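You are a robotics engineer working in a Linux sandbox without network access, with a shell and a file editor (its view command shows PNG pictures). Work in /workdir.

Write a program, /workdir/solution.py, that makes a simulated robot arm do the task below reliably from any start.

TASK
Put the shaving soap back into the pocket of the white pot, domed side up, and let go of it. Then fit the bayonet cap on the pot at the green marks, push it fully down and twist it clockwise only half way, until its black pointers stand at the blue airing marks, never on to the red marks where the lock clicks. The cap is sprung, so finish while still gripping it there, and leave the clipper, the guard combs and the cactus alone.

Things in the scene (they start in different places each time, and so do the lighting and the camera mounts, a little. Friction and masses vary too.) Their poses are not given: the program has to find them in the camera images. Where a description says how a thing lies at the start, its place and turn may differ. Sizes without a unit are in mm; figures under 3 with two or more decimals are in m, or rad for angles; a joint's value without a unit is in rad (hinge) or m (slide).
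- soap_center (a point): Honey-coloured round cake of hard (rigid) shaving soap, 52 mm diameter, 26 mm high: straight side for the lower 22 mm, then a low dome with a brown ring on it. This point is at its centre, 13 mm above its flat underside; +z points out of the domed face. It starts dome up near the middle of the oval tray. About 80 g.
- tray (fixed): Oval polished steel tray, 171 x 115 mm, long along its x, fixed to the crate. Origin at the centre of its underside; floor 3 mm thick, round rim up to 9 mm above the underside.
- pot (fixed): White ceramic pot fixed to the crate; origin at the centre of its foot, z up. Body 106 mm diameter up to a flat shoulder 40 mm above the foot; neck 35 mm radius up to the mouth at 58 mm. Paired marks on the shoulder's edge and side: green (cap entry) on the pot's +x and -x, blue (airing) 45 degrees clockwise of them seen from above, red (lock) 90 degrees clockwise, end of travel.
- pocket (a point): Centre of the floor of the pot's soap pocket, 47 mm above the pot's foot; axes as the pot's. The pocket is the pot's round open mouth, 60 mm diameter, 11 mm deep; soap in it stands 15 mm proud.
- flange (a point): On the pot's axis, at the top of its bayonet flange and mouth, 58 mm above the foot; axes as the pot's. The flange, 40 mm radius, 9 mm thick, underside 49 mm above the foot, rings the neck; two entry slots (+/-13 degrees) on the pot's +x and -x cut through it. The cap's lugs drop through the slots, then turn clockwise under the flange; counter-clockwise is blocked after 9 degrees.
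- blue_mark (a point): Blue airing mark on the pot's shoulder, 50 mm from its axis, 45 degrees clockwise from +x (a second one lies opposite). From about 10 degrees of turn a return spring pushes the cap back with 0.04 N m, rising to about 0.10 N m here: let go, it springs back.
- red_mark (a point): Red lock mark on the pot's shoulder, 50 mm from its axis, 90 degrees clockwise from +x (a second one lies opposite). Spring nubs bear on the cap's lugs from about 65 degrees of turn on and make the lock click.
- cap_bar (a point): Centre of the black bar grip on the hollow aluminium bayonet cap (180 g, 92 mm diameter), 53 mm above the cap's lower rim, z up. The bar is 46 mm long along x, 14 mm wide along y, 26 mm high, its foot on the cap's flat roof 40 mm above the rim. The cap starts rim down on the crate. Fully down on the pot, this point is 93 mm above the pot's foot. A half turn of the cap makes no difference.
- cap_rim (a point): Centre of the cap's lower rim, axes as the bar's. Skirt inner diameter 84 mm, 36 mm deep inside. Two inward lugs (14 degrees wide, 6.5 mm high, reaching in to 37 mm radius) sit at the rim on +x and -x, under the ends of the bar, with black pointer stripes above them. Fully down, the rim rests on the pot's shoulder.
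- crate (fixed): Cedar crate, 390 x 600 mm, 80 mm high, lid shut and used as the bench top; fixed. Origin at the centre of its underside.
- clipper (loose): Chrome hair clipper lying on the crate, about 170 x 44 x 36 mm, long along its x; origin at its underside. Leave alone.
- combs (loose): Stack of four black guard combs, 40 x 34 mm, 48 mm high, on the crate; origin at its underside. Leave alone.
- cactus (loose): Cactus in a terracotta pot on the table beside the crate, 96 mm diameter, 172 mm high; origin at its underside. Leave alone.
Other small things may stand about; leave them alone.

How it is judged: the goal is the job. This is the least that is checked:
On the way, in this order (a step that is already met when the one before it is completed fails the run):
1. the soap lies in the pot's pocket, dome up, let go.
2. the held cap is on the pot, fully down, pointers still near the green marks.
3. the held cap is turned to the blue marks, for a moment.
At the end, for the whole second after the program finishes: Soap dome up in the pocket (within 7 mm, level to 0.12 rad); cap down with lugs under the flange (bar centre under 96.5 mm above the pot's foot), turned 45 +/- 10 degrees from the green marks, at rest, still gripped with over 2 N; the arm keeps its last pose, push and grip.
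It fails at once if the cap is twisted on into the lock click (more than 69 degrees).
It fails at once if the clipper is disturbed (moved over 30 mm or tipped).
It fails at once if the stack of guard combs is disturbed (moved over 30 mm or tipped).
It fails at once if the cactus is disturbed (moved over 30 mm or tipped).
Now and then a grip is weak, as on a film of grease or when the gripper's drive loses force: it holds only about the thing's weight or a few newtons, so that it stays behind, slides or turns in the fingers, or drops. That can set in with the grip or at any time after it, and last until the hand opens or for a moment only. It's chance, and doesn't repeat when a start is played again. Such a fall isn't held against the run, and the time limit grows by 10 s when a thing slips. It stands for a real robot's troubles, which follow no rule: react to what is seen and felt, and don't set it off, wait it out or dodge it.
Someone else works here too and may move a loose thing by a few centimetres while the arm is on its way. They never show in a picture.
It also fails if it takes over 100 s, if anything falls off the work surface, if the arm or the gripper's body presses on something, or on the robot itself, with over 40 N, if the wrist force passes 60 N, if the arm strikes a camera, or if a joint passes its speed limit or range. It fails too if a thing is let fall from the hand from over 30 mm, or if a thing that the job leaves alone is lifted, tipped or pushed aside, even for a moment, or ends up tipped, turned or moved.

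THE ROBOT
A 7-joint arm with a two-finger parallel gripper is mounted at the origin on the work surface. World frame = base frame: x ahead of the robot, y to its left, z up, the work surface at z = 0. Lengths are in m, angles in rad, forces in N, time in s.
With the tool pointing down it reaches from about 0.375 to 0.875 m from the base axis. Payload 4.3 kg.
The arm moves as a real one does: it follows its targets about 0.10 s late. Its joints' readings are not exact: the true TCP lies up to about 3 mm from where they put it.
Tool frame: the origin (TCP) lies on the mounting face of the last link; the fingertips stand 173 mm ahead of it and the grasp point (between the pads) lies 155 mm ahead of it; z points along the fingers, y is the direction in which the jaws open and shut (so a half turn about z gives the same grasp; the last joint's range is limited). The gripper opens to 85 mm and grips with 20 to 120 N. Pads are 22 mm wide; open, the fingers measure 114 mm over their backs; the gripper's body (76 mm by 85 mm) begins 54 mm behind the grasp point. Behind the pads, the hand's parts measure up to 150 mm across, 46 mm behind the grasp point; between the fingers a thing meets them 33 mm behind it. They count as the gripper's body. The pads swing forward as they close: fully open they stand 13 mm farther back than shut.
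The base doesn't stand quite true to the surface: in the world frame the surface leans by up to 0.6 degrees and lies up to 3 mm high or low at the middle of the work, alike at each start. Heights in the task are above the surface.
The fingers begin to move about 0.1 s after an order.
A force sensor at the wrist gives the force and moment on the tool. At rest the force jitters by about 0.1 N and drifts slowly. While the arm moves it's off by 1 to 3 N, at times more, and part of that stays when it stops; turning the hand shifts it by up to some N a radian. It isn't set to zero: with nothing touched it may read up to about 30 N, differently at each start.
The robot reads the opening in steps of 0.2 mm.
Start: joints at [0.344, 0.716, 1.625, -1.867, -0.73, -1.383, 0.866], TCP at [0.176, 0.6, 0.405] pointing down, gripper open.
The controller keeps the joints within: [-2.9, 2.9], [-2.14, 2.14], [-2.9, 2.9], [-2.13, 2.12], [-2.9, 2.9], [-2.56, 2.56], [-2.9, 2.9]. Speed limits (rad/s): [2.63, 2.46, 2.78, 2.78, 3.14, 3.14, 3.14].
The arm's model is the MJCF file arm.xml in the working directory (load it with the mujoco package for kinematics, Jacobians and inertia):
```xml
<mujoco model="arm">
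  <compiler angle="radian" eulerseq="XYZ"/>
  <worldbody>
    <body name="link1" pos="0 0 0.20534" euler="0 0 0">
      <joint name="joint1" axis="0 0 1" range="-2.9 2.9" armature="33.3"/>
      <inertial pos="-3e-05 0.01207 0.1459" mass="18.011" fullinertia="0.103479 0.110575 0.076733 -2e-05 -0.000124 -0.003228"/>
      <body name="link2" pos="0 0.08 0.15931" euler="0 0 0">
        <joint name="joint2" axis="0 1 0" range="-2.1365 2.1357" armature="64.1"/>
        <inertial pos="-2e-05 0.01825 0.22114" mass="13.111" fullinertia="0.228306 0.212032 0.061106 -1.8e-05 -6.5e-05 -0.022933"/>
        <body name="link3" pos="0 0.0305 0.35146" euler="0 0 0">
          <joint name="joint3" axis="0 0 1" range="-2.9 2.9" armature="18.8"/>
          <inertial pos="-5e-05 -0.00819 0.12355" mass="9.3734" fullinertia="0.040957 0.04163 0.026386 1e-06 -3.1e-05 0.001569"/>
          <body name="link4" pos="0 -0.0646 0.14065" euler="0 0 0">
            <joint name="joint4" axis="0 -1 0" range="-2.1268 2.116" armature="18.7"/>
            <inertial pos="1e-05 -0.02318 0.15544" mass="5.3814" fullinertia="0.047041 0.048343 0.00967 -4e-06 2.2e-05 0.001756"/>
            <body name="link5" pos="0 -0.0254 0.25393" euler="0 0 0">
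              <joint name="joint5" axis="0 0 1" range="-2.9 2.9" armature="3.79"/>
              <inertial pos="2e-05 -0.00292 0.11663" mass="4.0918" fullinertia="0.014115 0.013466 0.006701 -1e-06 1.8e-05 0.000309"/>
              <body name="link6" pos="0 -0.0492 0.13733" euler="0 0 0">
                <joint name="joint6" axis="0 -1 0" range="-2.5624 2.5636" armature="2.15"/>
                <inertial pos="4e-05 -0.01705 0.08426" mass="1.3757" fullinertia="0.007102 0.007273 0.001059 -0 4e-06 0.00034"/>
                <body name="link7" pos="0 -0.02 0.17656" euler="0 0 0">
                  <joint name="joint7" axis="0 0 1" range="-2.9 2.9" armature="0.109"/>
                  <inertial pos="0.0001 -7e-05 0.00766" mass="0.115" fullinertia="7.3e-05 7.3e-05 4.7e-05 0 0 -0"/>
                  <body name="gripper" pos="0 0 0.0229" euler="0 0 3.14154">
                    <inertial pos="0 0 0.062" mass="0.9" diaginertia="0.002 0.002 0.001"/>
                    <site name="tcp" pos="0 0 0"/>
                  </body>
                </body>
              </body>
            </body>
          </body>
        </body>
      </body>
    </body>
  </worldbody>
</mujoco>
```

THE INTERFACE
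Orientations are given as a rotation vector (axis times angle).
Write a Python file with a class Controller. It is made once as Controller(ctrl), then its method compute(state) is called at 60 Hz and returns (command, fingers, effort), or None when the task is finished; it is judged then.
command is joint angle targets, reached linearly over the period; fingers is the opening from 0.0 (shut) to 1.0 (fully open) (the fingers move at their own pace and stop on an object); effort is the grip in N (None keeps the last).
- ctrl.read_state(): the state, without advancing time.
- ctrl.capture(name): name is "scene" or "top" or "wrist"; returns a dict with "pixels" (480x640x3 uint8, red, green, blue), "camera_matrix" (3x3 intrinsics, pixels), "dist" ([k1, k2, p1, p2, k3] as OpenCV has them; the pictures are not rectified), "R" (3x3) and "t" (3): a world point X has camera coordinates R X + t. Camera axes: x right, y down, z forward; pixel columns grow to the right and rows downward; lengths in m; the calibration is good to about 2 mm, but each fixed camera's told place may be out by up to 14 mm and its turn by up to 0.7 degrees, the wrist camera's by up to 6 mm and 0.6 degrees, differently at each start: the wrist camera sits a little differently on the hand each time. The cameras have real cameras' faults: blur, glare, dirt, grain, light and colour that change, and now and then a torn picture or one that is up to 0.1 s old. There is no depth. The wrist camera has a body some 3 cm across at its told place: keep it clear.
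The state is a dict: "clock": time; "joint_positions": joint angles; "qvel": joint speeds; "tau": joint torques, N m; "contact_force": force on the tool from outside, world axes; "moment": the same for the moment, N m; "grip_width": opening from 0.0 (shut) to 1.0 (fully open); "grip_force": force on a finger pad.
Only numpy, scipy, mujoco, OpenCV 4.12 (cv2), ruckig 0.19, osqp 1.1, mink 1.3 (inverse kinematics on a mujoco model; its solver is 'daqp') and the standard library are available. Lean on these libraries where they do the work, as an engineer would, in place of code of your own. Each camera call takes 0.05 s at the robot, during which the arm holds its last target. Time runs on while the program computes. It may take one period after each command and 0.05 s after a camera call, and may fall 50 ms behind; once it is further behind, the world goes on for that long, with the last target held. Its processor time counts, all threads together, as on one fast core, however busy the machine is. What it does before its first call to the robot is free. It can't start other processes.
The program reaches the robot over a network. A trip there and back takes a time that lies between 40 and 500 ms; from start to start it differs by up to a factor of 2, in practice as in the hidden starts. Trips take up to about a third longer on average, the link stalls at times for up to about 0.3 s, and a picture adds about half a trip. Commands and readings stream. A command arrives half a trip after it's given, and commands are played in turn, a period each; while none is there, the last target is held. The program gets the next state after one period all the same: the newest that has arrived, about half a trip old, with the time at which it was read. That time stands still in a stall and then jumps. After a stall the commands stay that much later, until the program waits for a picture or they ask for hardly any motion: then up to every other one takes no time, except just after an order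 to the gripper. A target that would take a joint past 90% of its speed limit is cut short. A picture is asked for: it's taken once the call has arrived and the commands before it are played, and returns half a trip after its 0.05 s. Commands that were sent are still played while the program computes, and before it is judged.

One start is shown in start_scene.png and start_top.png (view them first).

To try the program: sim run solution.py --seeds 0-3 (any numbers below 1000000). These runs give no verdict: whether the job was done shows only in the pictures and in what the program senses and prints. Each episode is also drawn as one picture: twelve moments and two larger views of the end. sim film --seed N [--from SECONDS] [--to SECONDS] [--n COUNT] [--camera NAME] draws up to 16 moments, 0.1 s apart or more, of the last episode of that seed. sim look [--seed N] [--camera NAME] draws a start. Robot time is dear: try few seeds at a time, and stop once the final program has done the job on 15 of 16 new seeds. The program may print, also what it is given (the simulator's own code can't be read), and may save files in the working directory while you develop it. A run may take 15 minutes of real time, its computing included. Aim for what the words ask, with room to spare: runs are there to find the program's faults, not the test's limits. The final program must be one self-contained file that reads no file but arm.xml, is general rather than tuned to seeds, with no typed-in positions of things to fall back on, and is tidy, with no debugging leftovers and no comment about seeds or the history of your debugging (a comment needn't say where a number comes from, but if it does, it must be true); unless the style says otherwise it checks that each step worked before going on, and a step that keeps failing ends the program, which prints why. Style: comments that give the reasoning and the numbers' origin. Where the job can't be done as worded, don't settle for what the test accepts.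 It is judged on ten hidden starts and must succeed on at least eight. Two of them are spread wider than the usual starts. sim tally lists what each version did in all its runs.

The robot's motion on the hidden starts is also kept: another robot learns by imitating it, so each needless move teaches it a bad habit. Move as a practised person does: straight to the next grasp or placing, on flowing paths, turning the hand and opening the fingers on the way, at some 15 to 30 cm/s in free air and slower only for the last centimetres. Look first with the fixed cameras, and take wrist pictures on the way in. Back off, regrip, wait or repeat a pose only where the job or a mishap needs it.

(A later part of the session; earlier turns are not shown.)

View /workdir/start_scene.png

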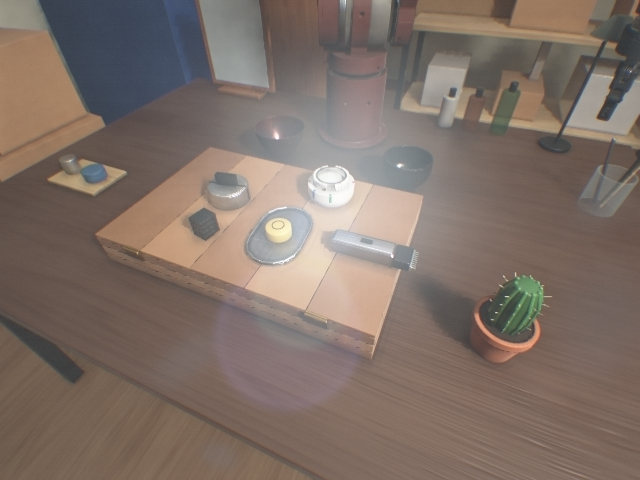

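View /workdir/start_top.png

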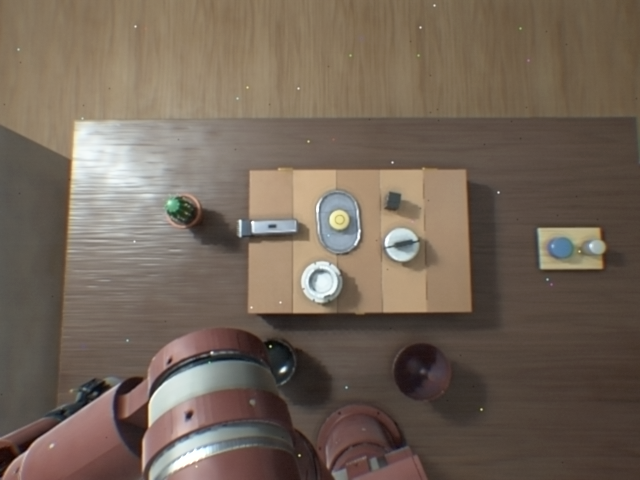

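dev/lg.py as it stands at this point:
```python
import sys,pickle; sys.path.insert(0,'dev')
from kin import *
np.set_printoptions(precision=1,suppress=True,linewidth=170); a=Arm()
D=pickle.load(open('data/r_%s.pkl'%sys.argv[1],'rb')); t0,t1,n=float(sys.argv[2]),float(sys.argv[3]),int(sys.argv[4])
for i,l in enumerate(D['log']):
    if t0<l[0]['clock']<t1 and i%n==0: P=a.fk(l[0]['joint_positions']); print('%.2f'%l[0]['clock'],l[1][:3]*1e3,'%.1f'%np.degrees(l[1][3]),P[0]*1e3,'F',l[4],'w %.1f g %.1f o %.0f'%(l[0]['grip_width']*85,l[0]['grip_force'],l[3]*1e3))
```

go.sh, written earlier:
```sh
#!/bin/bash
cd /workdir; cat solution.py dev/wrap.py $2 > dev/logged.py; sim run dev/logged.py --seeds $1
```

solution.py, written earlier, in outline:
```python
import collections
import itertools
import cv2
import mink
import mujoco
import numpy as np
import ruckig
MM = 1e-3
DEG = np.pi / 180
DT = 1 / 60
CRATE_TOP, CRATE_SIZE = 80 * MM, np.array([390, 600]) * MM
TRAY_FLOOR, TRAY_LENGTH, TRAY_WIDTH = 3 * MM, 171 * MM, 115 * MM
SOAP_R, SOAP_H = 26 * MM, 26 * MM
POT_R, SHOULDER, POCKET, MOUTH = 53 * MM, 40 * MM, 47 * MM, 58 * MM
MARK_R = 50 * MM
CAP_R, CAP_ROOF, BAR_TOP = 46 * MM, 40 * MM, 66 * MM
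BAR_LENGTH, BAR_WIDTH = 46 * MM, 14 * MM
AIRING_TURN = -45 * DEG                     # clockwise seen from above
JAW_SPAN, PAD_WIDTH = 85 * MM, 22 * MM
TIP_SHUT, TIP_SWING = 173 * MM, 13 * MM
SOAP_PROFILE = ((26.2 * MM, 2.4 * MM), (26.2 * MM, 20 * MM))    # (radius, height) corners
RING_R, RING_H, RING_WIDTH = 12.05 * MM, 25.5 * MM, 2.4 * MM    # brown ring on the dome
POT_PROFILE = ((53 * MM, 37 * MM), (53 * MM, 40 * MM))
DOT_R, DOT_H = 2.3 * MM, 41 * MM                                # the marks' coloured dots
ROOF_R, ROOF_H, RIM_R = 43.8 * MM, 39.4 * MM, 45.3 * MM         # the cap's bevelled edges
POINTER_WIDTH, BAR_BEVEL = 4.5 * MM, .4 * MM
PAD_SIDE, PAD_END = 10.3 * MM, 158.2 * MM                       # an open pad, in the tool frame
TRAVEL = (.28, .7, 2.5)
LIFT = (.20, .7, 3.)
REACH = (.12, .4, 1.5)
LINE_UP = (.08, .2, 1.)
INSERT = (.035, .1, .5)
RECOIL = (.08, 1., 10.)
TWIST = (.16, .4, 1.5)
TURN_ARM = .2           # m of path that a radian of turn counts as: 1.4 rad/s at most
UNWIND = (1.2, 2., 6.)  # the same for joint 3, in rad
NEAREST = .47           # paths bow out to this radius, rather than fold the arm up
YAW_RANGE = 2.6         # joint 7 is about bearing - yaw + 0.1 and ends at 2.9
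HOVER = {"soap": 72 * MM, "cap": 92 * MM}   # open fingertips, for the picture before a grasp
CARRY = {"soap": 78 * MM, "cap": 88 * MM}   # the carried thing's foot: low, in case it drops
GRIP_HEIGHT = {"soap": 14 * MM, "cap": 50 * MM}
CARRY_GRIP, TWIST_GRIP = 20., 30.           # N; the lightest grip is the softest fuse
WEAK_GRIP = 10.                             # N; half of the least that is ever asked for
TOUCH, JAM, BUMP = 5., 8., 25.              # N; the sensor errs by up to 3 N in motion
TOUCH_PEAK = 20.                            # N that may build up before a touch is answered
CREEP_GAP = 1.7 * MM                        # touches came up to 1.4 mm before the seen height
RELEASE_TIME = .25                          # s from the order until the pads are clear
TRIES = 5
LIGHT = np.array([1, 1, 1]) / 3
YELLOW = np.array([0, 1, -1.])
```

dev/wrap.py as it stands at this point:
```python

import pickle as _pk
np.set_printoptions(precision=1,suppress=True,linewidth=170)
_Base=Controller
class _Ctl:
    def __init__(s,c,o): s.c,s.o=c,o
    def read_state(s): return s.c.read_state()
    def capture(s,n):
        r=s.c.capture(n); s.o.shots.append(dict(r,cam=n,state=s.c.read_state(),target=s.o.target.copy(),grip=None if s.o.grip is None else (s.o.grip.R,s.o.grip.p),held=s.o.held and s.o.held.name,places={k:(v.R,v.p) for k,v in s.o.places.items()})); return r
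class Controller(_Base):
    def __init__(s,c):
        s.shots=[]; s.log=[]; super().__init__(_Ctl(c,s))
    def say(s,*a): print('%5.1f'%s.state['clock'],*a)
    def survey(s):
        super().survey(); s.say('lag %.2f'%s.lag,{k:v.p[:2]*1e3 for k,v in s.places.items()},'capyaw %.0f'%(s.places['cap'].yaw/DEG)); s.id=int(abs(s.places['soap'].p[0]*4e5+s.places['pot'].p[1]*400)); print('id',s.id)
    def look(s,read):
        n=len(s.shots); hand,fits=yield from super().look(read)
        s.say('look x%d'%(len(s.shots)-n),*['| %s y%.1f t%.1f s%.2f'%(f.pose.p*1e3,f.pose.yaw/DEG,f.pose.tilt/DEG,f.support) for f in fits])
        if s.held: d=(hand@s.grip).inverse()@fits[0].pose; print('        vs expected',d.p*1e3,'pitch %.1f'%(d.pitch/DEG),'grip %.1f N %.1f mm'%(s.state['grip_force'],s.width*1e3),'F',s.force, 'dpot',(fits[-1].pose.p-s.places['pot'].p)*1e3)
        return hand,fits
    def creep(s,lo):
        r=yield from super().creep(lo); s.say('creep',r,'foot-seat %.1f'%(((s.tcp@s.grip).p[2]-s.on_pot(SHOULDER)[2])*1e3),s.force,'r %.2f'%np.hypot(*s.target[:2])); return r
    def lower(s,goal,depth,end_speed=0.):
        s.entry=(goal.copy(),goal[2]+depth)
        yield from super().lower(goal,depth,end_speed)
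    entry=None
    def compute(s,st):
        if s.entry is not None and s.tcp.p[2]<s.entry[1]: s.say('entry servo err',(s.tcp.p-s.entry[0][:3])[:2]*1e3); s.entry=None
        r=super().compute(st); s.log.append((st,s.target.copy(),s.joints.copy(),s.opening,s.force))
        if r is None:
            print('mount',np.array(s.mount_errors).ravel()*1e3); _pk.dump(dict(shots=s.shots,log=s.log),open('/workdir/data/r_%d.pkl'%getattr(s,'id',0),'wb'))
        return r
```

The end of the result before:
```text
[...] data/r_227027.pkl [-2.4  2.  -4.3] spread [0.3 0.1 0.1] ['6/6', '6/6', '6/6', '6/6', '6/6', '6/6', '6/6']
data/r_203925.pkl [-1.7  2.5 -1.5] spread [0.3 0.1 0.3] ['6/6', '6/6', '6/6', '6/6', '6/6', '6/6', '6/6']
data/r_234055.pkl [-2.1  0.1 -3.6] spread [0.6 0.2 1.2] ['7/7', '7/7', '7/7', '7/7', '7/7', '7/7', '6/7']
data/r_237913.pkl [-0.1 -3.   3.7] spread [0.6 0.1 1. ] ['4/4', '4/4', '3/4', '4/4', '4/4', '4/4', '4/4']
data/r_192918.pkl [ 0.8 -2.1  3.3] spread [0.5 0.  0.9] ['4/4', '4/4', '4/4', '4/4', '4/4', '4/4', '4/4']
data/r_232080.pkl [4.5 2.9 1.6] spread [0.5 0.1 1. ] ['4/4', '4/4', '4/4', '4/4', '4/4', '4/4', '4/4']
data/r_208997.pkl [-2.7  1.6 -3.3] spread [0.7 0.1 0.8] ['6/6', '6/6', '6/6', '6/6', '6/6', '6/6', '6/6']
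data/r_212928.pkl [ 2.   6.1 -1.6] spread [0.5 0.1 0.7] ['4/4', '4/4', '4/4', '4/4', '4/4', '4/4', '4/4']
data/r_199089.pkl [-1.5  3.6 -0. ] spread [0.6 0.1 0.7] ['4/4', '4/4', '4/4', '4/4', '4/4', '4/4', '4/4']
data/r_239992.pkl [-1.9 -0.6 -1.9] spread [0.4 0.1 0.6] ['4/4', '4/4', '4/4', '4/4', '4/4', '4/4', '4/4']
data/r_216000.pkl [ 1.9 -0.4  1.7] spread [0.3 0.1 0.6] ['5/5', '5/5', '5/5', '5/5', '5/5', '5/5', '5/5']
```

```bash
cd /workdir && awk 'length>110' solution.py; md5sum solution.py && sim run solution.py --seeds 300-303
```

```text
3aaea37327d21a4cb80cc2f00ca9da33  solution.py
seed 300: ran (24.02 s, 0.12 s of it while the program computed)
  peaks (forces smoothed over 0.04 s; joint_speed as a share of its limit): {'wrist_N': 13.82, 'joint_speed': 0.48}; upsets: ['cap was moved 15 mm at 7.0 s']
  printed:
    Done: the cap is held 44.7 degrees from the green marks.
seed 301: ran (27.79 s, 0.1 s of it while the program computed)
  peaks (forces smoothed over 0.04 s; joint_speed as a share of its limit): {'wrist_N': 26.45, 'joint_speed': 0.45}; upsets: ['cap was moved 23 mm at 4.5 s']
  printed:
    Done: the cap is held 44.8 degrees from the green marks.
seed 302: ran (28.2 s, 0.11 s of it while the program computed)
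  peaks (forces smoothed over 0.04 s; joint_speed as a share of its limit): {'wrist_N': 22.62, 'joint_speed': 0.56}; upsets: ['cap was moved 35 mm at 3.9 s']
  printed:
    Done: the cap is held 44.5 degrees from the green marks.
seed 303: ran (27.78 s, 0.1 s of it while the program computed)
  peaks (forces smoothed over 0.04 s; joint_speed as a share of its limit): {'wrist_N': 16.87, 'joint_speed': 0.46}
  printed:
    Done: the cap is held 44.8 degrees from the green marks.
seed 300 drawn, picture: /workdir/pics/film_39_300.png
seed 301 drawn, picture: /workdir/pics/film_39_301.png
seed 302 drawn, picture: /workdir/pics/film_39_302.png
seed 303 drawn, picture: /workdir/pics/film_39_303.png
4 run
```

```bash
cd /workdir && sim run solution.py --seeds 304-307
```

```text
seed 304: ran (26.55 s, 0.1 s of it while the program computed)
  peaks (forces smoothed over 0.04 s; joint_speed as a share of its limit): {'wrist_N': 25.98, 'joint_speed': 0.45}
  printed:
    Done: the cap is held 44.6 degrees from the green marks.
seed 305: ran (28.61 s, 0.11 s of it while the program computed)
  peaks (forces smoothed over 0.04 s; joint_speed as a share of its limit): {'wrist_N': 24.22, 'joint_speed': 0.56}; upsets: ['cap was moved 32 mm at 2.8 s']
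  printed:
    Done: the cap is held 44.9 degrees from the green marks.
seed 306: ran (27.47 s, 0.2 s of it while the program computed)
  peaks (forces smoothed over 0.04 s; joint_speed as a share of its limit): {'wrist_N': 17.39, 'joint_speed': 0.45}; upsets: ['cap was moved 31 mm at 6.0 s']
  printed:
    Done: the cap is held 44.8 degrees from the green marks.
seed 307: ran (25.5 s, 0.1 s of it while the program computed)
  peaks (forces smoothed over 0.04 s; joint_speed as a share of its limit): {'wrist_N': 19.51, 'joint_speed': 0.44}
  printed:
    Done: the cap is held 44.8 degrees from the green marks.
seed 304 drawn, picture: /workdir/pics/film_43_304.png
seed 305 drawn, picture: /workdir/pics/film_43_305.png
seed 306 drawn, picture: /workdir/pics/film_43_306.png
seed 307 drawn, picture: /workdir/pics/film_43_307.png
4 run
```

```bash
cd /workdir && sim run solution.py --seeds 308-311
```

```text
seed 308: stopped at 21.35 s: the force at the wrist passed 60 N (21.35 s, 0.14 s of it while the program computed)
  peaks (forces smoothed over 0.04 s; joint_speed as a share of its limit): {'wrist_N': 61.39, 'joint_speed': 0.44}; upsets: ['cap was moved 21 mm at 2.7 s']
seed 309: ran (30.37 s, 0.24 s of it while the program computed)
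  peaks (forces smoothed over 0.04 s; joint_speed as a share of its limit): {'wrist_N': 19.81, 'joint_speed': 0.44}
  printed:
    Done: the cap is held 44.9 degrees from the green marks.
seed 310: ran (24.08 s, 0.15 s of it while the program computed)
  peaks (forces smoothed over 0.04 s; joint_speed as a share of its limit): {'wrist_N': 23.1, 'joint_speed': 0.44}
  printed:
    Done: the cap is held 44.5 degrees from the green marks.
seed 311: ran (26.93 s, 0.1 s of it while the program computed)
  peaks (forces smoothed over 0.04 s; joint_speed as a share of its limit): {'wrist_N': 25.46, 'joint_speed': 0.44}
  printed:
    Done: the cap is held 44.7 degrees from the green marks.
seed 308 drawn, picture: /workdir/pics/film_47_308.png
seed 309 drawn, picture: /workdir/pics/film_47_309.png
seed 310 drawn, picture: /workdir/pics/film_47_310.png
seed 311 drawn, picture: /workdir/pics/film_47_311.png
4 run
```

```bash
cd /workdir && sim film --seed 308 --from 15.5 --to 21.35 --n 16 --camera wrist
```

View /workdir/pics/film_47_308.png

```text
picture: /workdir/pics/part_1_308.png
```

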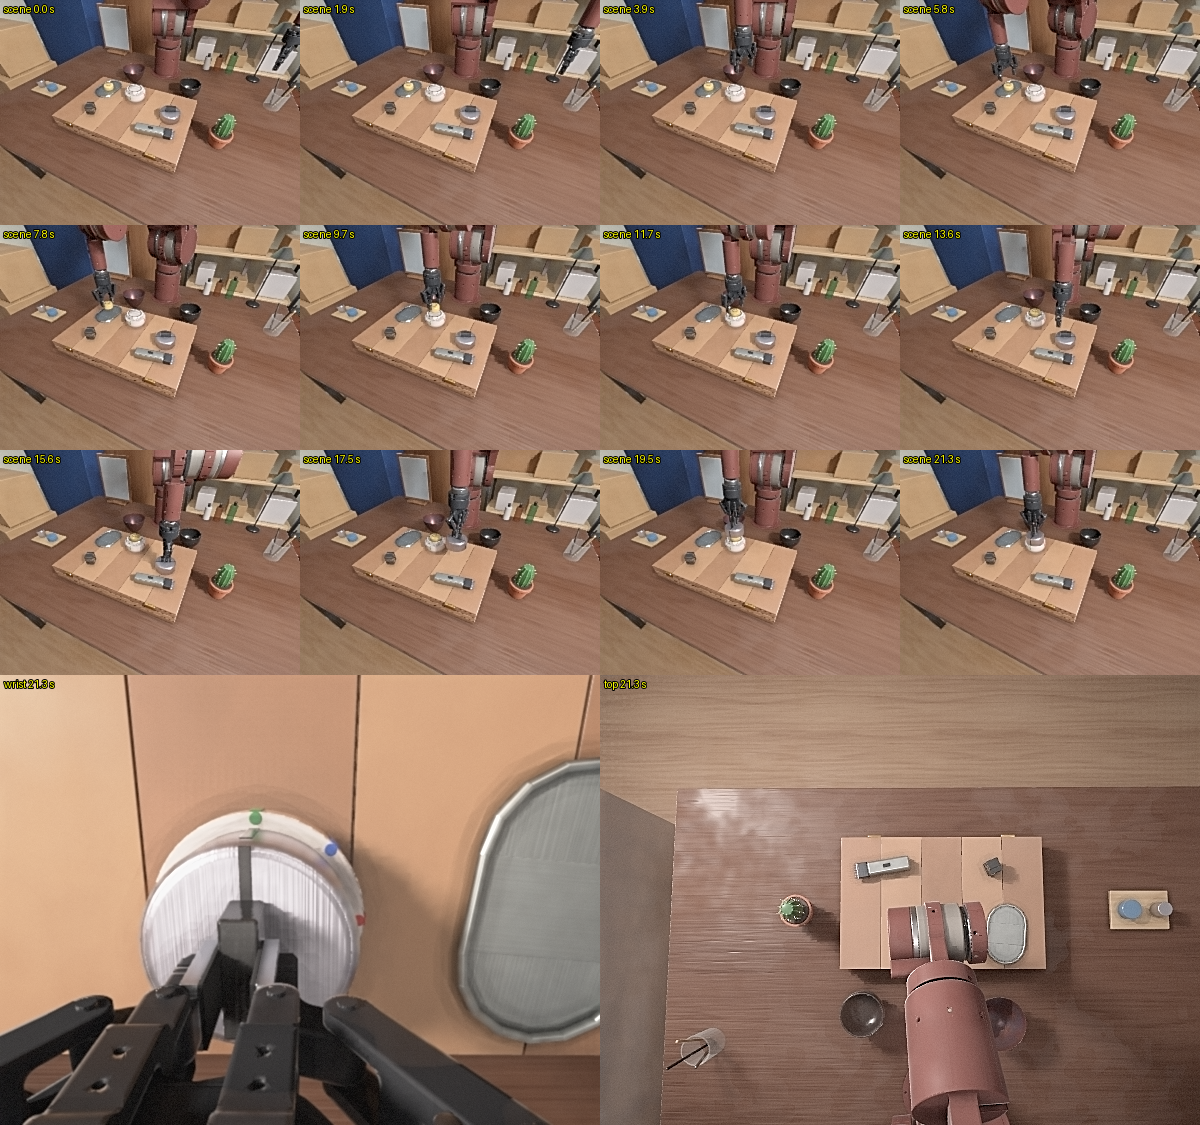

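View /workdir/pics/part_1_308.png

```bash
cd /workdir && sim film --seed 308 --from 19.85 --to 21.35 --n 16 --camera wrist && sed -i "s/        if r is None:$/        if r is None or (s.held is CAP and s.force[2]>20 and not getattr(s,'dumped',0)):\n            s.dumped=1/" dev/wrap.py && tail -8 dev/wrap.py && dev/go.sh 308
```

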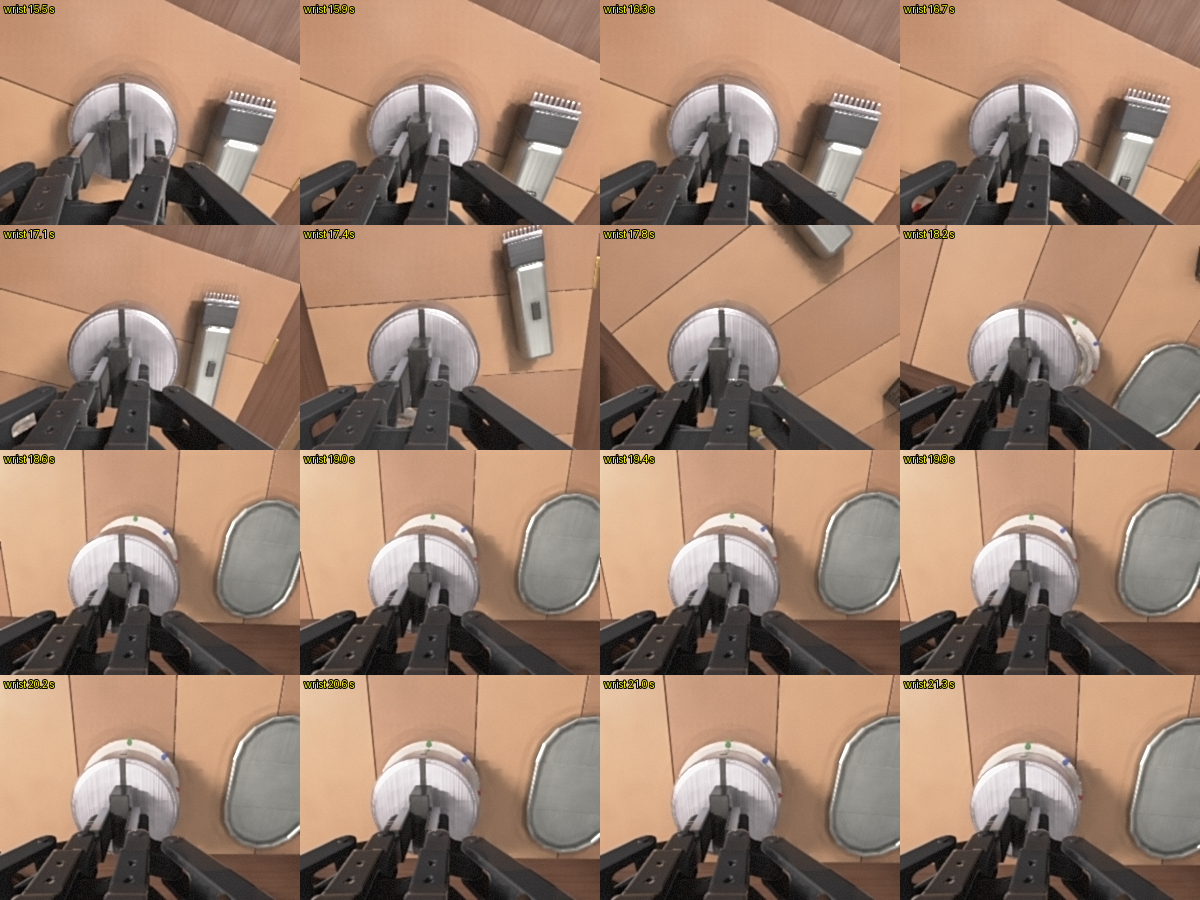

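```text
picture: /workdir/pics/part_2_308.png
    entry=None
    def compute(s,st):
        if s.entry is not None and s.tcp.p[2]<s.entry[1]: s.say('entry servo err',(s.tcp.p-s.entry[0][:3])[:2]*1e3); s.entry=None
        r=super().compute(st); s.log.append((st,s.target.copy(),s.joints.copy(),s.opening,s.force))
        if r is None or (s.held is CAP and s.force[2]>20 and not getattr(s,'dumped',0)):
            s.dumped=1
            print('mount',np.array(s.mount_errors).ravel()*1e3); _pk.dump(dict(shots=s.shots,log=s.log),open('/workdir/data/r_%d.pkl'%getattr(s,'id',0),'wb'))
        return r
seed 308: ran (25.87 s, 0.15 s of it while the program computed)
  peaks (forces smoothed over 0.04 s; joint_speed as a share of its limit): {'wrist_N': 14.11, 'joint_speed': 0.44}; upsets: ['cap was moved 21 mm at 2.7 s']
  printed:
      0.8 lag 0.41 {'soap': array([ 467.5, -180. ]), 'cap': array([550. , 202.5]), 'pot': array([477.5,  -7.5])} capyaw 112
    id 186997
      5.3 look x1 | [ 471.4 -183.6   85.6] y-0.0 t0.0 s0.83
      9.3 look x1 | [481.6 -10.3 162.7] y73.7 t0.1 s0.81 | [480.2  -8.   83. ] y0.0 t0.0 s0.95
            vs expected [0.7 0.3 1.3] pitch -0.0 grip 21.0 N 50.6 mm F [-0.   0.  -0.7] dpot [-1.2  3.1  3. ]
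     10.5 entry servo err [ 0.  -0.2]
     12.3 look x1 | [478.4  -9.6 126.5] y-0.0 t0.0 s0.88 | [480.2  -8.1  82.8] y0.0 t0.0 s0.97
     14.4 look x1 | [562.1 187.   81.7] y112.8 t0.0 s0.78
     19.1 look x1 | [481.2  -6.7 174. ] y0.0 t0.2 s0.86 | [480.8  -7.9  82.8] y-0.1 t0.0 s0.95
            vs expected [0.1 0.6 1.5] pitch -0.0 grip 20.2 N 13.3 mm F [-0.3 -0.5 -1.6] dpot [ 0.6  0.2 -0. ]
     20.5 entry servo err [ 0.1 -0.3]
     21.9 creep True foot-seat 1.0 [1.  0.3 5.8] r 0.48
     24.4 look x1 | [480.7  -6.9 123.1] y-45.0 t0.0 s0.91
            vs expected [-1.   0.3 -0.2] pitch -0.0 grip 33.6 N 13.1 mm F [-1.8 -3.   7.6] dpot [-0.1  0.9 40.4]
    Done: the cap is held 44.8 degrees from the green marks.
    mount [ 5.8 -2.9 -0.4  6.  -2.7 -0.9  6.  -2.8 -0.7  6.1 -2.8 -0.8]
seed 308 drawn, picture: /workdir/pics/film_48_308.png
1 run
```

View /workdir/pics/part_2_308.png

```bash
cd /workdir && python dev/lg.py 186997 15 16.6 6; python dev/lg.py 186997 19 22.6 5; python - <<'E'
import pickle,cv2,numpy as np,sys
sys.path.insert(0,'.')
from solution import *
D=pickle.load(open('data/r_186997.pkl','rb')); sh=[s for s in D['shots'] if s['cam']=='wrist']
a=cv2.imread('pics/film_47_308.png')[675:1125,:600]; b=cv2.imread('pics/film_48_308.png')[675:1125,:600]
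ims=[cv2.resize(s['pixels'][130:430,120:420,::-1],None,fx=2,fy=2,interpolation=cv2.INTER_CUBIC) for s in sh[-3:-1]]
up=lambda x:cv2.resize(x[110:410,110:410],None,fx=2,fy=2,interpolation=cv2.INTER_CUBIC)
cv2.imwrite('pics/c308.png',np.vstack([np.hstack(ims),np.hstack([up(a),up(b)])]))
E
```

View /workdir/pics/c308.png

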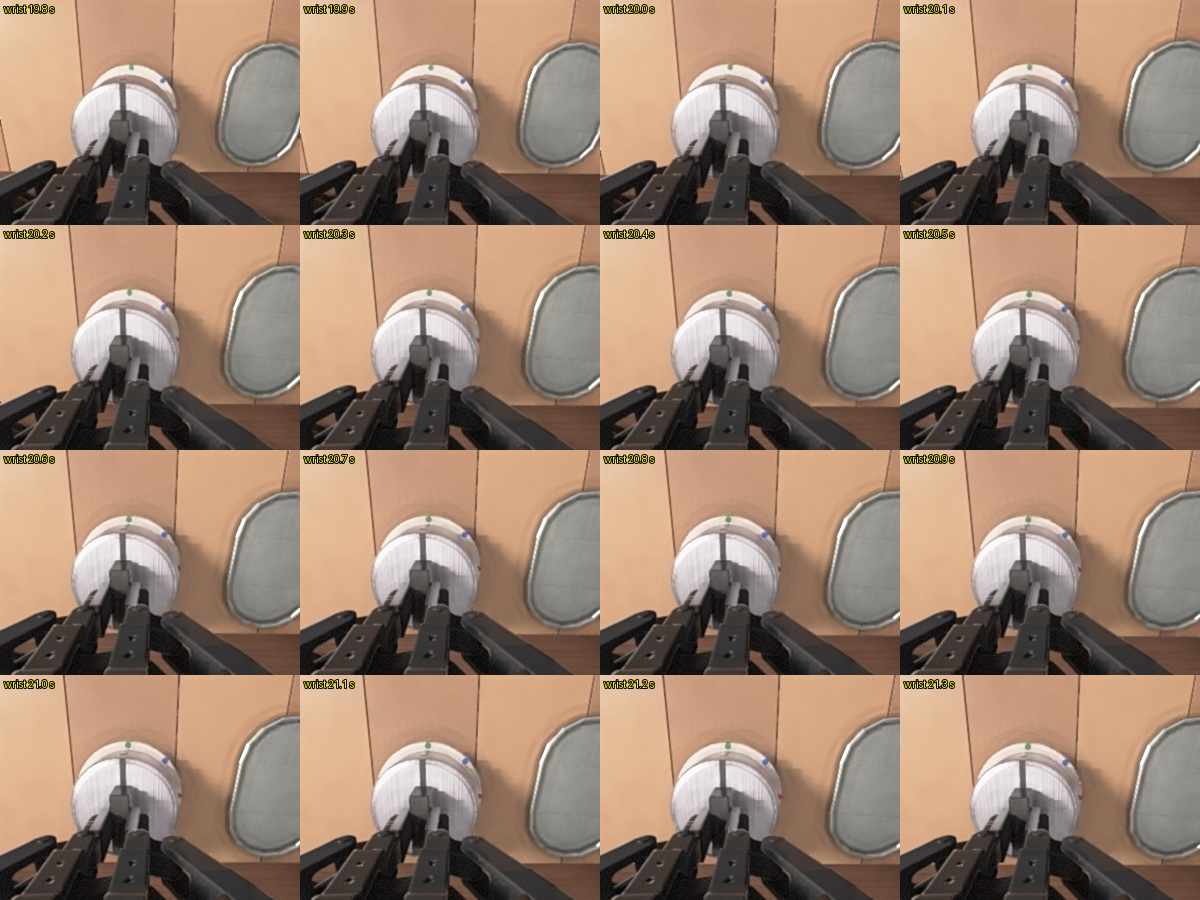

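```text
15.09 [562.1 187.  310.4] 112.8 [557.5 194.3 335.3] F [0.4 0.2 0.9] w 42.5 g 0.0 o 34
15.18 [562.1 187.  306.9] 112.8 [559.7 189.7 332.6] F [-1.4 -1.1  0.6] w 34.1 g 0.0 o 34
15.29 [562.1 187.  305.8] 112.8 [563.9 186.7 324.8] F [ 0.1 -0.2  0.4] w 33.9 g 0.0 o 34
15.38 [562.1 187.  305.7] 112.8 [565.4 186.8 317.7] F [ 0.6 -0.4  0.3] w 33.9 g 0.0 o 0
15.49 [562.1 187.  305.7] 112.8 [564.  186.2 309.6] F [ 0.2 -0.3  0.1] w 33.9 g 0.0 o 0
15.59 [562.1 187.  305.7] 112.8 [562.4 185.5 305.4] F [-0.4  0.1 -0.1] w 33.9 g 0.0 o 0
15.68 [562.1 187.  305.7] 112.8 [562.2 185.5 304.9] F [0.2 0.1 0.4] w 33.9 g 0.0 o 0
15.79 [562.1 187.  305.7] 112.8 [562.3 185.5 304.9] F [ 0.  -0.1  0.1] w 30.5 g 0.0 o 0
15.89 [562.1 187.  305.7] 112.8 [562.2 186.  304.9] F [3.9 1.3 1.3] w 15.8 g 0.8 o 0
15.98 [562.1 187.  305.7] 112.8 [562.1 186.4 304.9] F [ 1.  -2.3 11.5] w 13.3 g 22.3 o 0
16.09 [562.1 187.  307.4] 112.8 [562.1 186.4 304.9] F [ 1.6 -0.8  7.5] w 13.3 g 21.7 o 0
16.19 [562.1 187.  313.5] 112.8 [562.1 186.4 304.9] F [ 1.1 -1.2  7.7] w 13.3 g 21.7 o 0
16.28 [562.1 187.  325.9] 112.8 [562.1 186.4 304.9] F [ 1.  -1.2  7.6] w 13.3 g 21.7 o 0
16.38 [562.1 187.  342.5] 112.8 [562.1 186.4 304.9] F [ 1.2 -1.3  7.3] w 13.3 g 21.7 o 0
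16.48 [561.8 186.3 360.3] 112.4 [562.1 186.4 305.5] F [-0.5 -0.4 -2.3] w 13.3 g 20.2 o 0
16.58 [560.7 183.8 376.3] 110.9 [560.3 185.7 310.5] F [-1.  -1.  -2.8] w 13.3 g 20.2 o 0
19.17 [480.2  -8.1 393.5] 0.0 [480.3  -7.9 394.5] F [ 0.1  0.1 -0.1] w 13.3 g 20.2 o 0
19.27 [480.6  -8.1 393.1] 0.0 [480.3  -8.  393.9] F [ 0.5  0.2 -0.3] w 13.3 g 20.2 o 0
19.34 [480.7  -8.2 391.8] -0.0 [480.2  -8.  393.7] F [ 0.3  0.  -0.1] w 13.3 g 20.2 o 0
19.43 [480.7  -8.2 389.2] -0.0 [480.2  -8.  393.6] F [ 0.2 -0.  -0. ] w 13.3 g 20.2 o 0
19.51 [480.7  -8.2 385.3] -0.0 [480.2  -8.  393.6] F [ 0.2  0.4 -0.2] w 13.3 g 20.2 o 0
19.57 [480.7  -8.2 380.8] -0.0 [480.3  -8.1 393.5] F [ 0.2 -0.  -0.1] w 13.3 g 20.2 o 0
19.68 [480.7  -8.2 376.1] -0.0 [480.6  -8.4 393. ] F [0.1 0.1 0. ] w 13.3 g 20.2 o 0
19.76 [480.7  -8.2 371.8] -0.0 [481.   -8.5 391.6] F [ 0.1 -0.2  0.7] w 13.3 g 20.2 o 0
19.85 [480.7  -8.2 368.5] -0.0 [481.1  -8.5 388. ] F [0.1 0.3 0.3] w 13.3 g 20.2 o 0
19.93 [480.7  -8.2 366.3] -0.0 [480.8  -8.6 383.9] F [-0.   0.2  0.4] w 13.3 g 20.2 o 0
20.02 [480.7  -8.2 364.6] -0.0 [480.5  -8.6 378.1] F [-0.4  0.6  0.1] w 13.3 g 20.2 o 0
20.10 [480.7  -8.2 362.8] -0.0 [480.4  -8.6 373.1] F [ 0.4  0.4 -0.2] w 13.3 g 20.2 o 0
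20.18 [480.7  -8.2 360.9] -0.0 [480.3  -8.5 369.1] F [-0.1  0.3 -0.4] w 13.3 g 20.2 o 0
20.27 [480.7  -8.2 359.1] -0.0 [480.4  -8.5 366.5] F [ 0.3 -0.1 -0.1] w 13.3 g 20.2 o 0
20.35 [480.7  -8.2 357.3] -0.0 [480.6  -8.5 365.1] F [ 0.1  0.1 -0.1] w 13.3 g 20.2 o 0
20.43 [480.7  -8.2 355.5] -0.0 [480.8  -8.5 364.1] F [ 0.3 -0.2 -0.1] w 13.3 g 20.2 o 0
20.51 [480.7  -8.2 353.7] -0.0 [480.9  -8.5 362.8] F [ 0.3  0.  -0.2] w 13.3 g 20.2 o 0
20.58 [480.7  -8.2 351.9] -0.0 [480.8  -8.5 361.2] F [-0.  -0.1 -0.1] w 13.3 g 20.2 o 0
20.68 [480.7  -8.2 350.1] -0.0 [480.7  -8.5 358.7] F [0.2 0.4 0.2] w 13.3 g 20.2 o 0
20.76 [480.7  -8.2 348.5] -0.0 [480.6  -8.5 356.9] F [ 0.4  0.1 -0.3] w 13.3 g 20.2 o 0
20.85 [480.7  -8.2 347.4] -0.0 [480.7  -8.5 354.8] F [0.2 0.  0.2] w 13.3 g 20.2 o 0
20.93 [480.7  -8.2 346.8] -0.0 [480.7  -8.4 352.9] F [-0. -0.  0.] w 13.3 g 20.2 o 0
21.02 [480.7  -8.2 346.6] -0.0 [480.7  -8.4 351.2] F [ 0.5 -0.3 -0.1] w 13.3 g 20.2 o 0
21.08 [480.7  -8.2 346.5] -0.0 [480.7  -8.4 349.8] F [ 0.3 -0.1 -0.4] w 13.3 g 20.2 o 0
21.18 [480.7  -8.2 346.4] -0.0 [480.6  -8.5 348.1] F [-0.3 -0.1  0.2] w 13.3 g 20.2 o 0
21.26 [480.7  -8.2 346.3] -0.0 [480.6  -8.4 347. ] F [-0.3 -0.   0. ] w 13.3 g 20.2 o 0
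21.35 [480.7  -8.2 346.1] -0.0 [480.6  -8.1 346.5] F [ 0.3 -0.  -0. ] w 13.3 g 20.2 o 0
21.43 [480.7  -8.2 346. ] -0.0 [480.7  -8.  346.4] F [ 0.4 -0.2 -0.2] w 13.3 g 20.2 o 0
21.52 [480.7  -8.2 345.9] -0.0 [480.8  -8.  346.4] F [ 0.1 -0.1  0. ] w 13.3 g 20.2 o 0
21.60 [480.7  -8.2 345.8] -0.0 [480.9  -8.  346.4] F [ 0.3 -0.1  0.1] w 13.3 g 20.2 o 0
21.68 [480.7  -8.2 345.7] -0.0 [480.9  -8.  346.4] F [0.2 0.  0.1] w 13.3 g 20.2 o 0
21.76 [480.7  -8.2 345.5] -0.0 [481.   -8.  346.4] F [0.2 0.  0.1] w 13.3 g 20.2 o 0
21.85 [480.7  -8.2 345.4] -0.0 [480.9  -8.  346.3] F [ 0.1 -0.2  0.2] w 13.3 g 20.2 o 0
21.93 [480.7  -8.2 345.3] -0.0 [480.7  -8.  346. ] F [ 0.5 -0.1  4.7] w 13.3 g 20.8 o 0
22.01 [480.7  -8.2 345.9] -0.0 [480.7  -8.  345.8] F [1.2 0.5 7.1] w 13.3 g 21.1 o 0
22.10 [480.7  -8.2 345.9] -0.0 [480.8  -8.  345.7] F [1.3 0.9 8. ] w 13.3 g 21.3 o 0
22.18 [480.7  -8.2 345.9] -0.0 [480.8  -8.  345.6] F [1.1 1.1 7.5] w 13.3 g 21.2 o 0
22.27 [480.7  -8.2 345.9] -0.2 [480.9  -8.  345.5] F [1.1 0.8 9.9] w 13.1 g 33.8 o 0
22.34 [480.7  -8.2 345.9] -0.7 [480.9  -8.  345.5] F [1.1 0.8 9.8] w 13.1 g 33.8 o 0
22.43 [480.7  -8.2 345.9] -1.9 [480.9  -8.  345.5] F [1.2 0.6 9.7] w 13.1 g 33.8 o 0
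22.51 [480.7  -8.2 345.9] -3.9 [480.9  -8.  345.5] F [1.  1.  9.7] w 13.1 g 33.8 o 0
```

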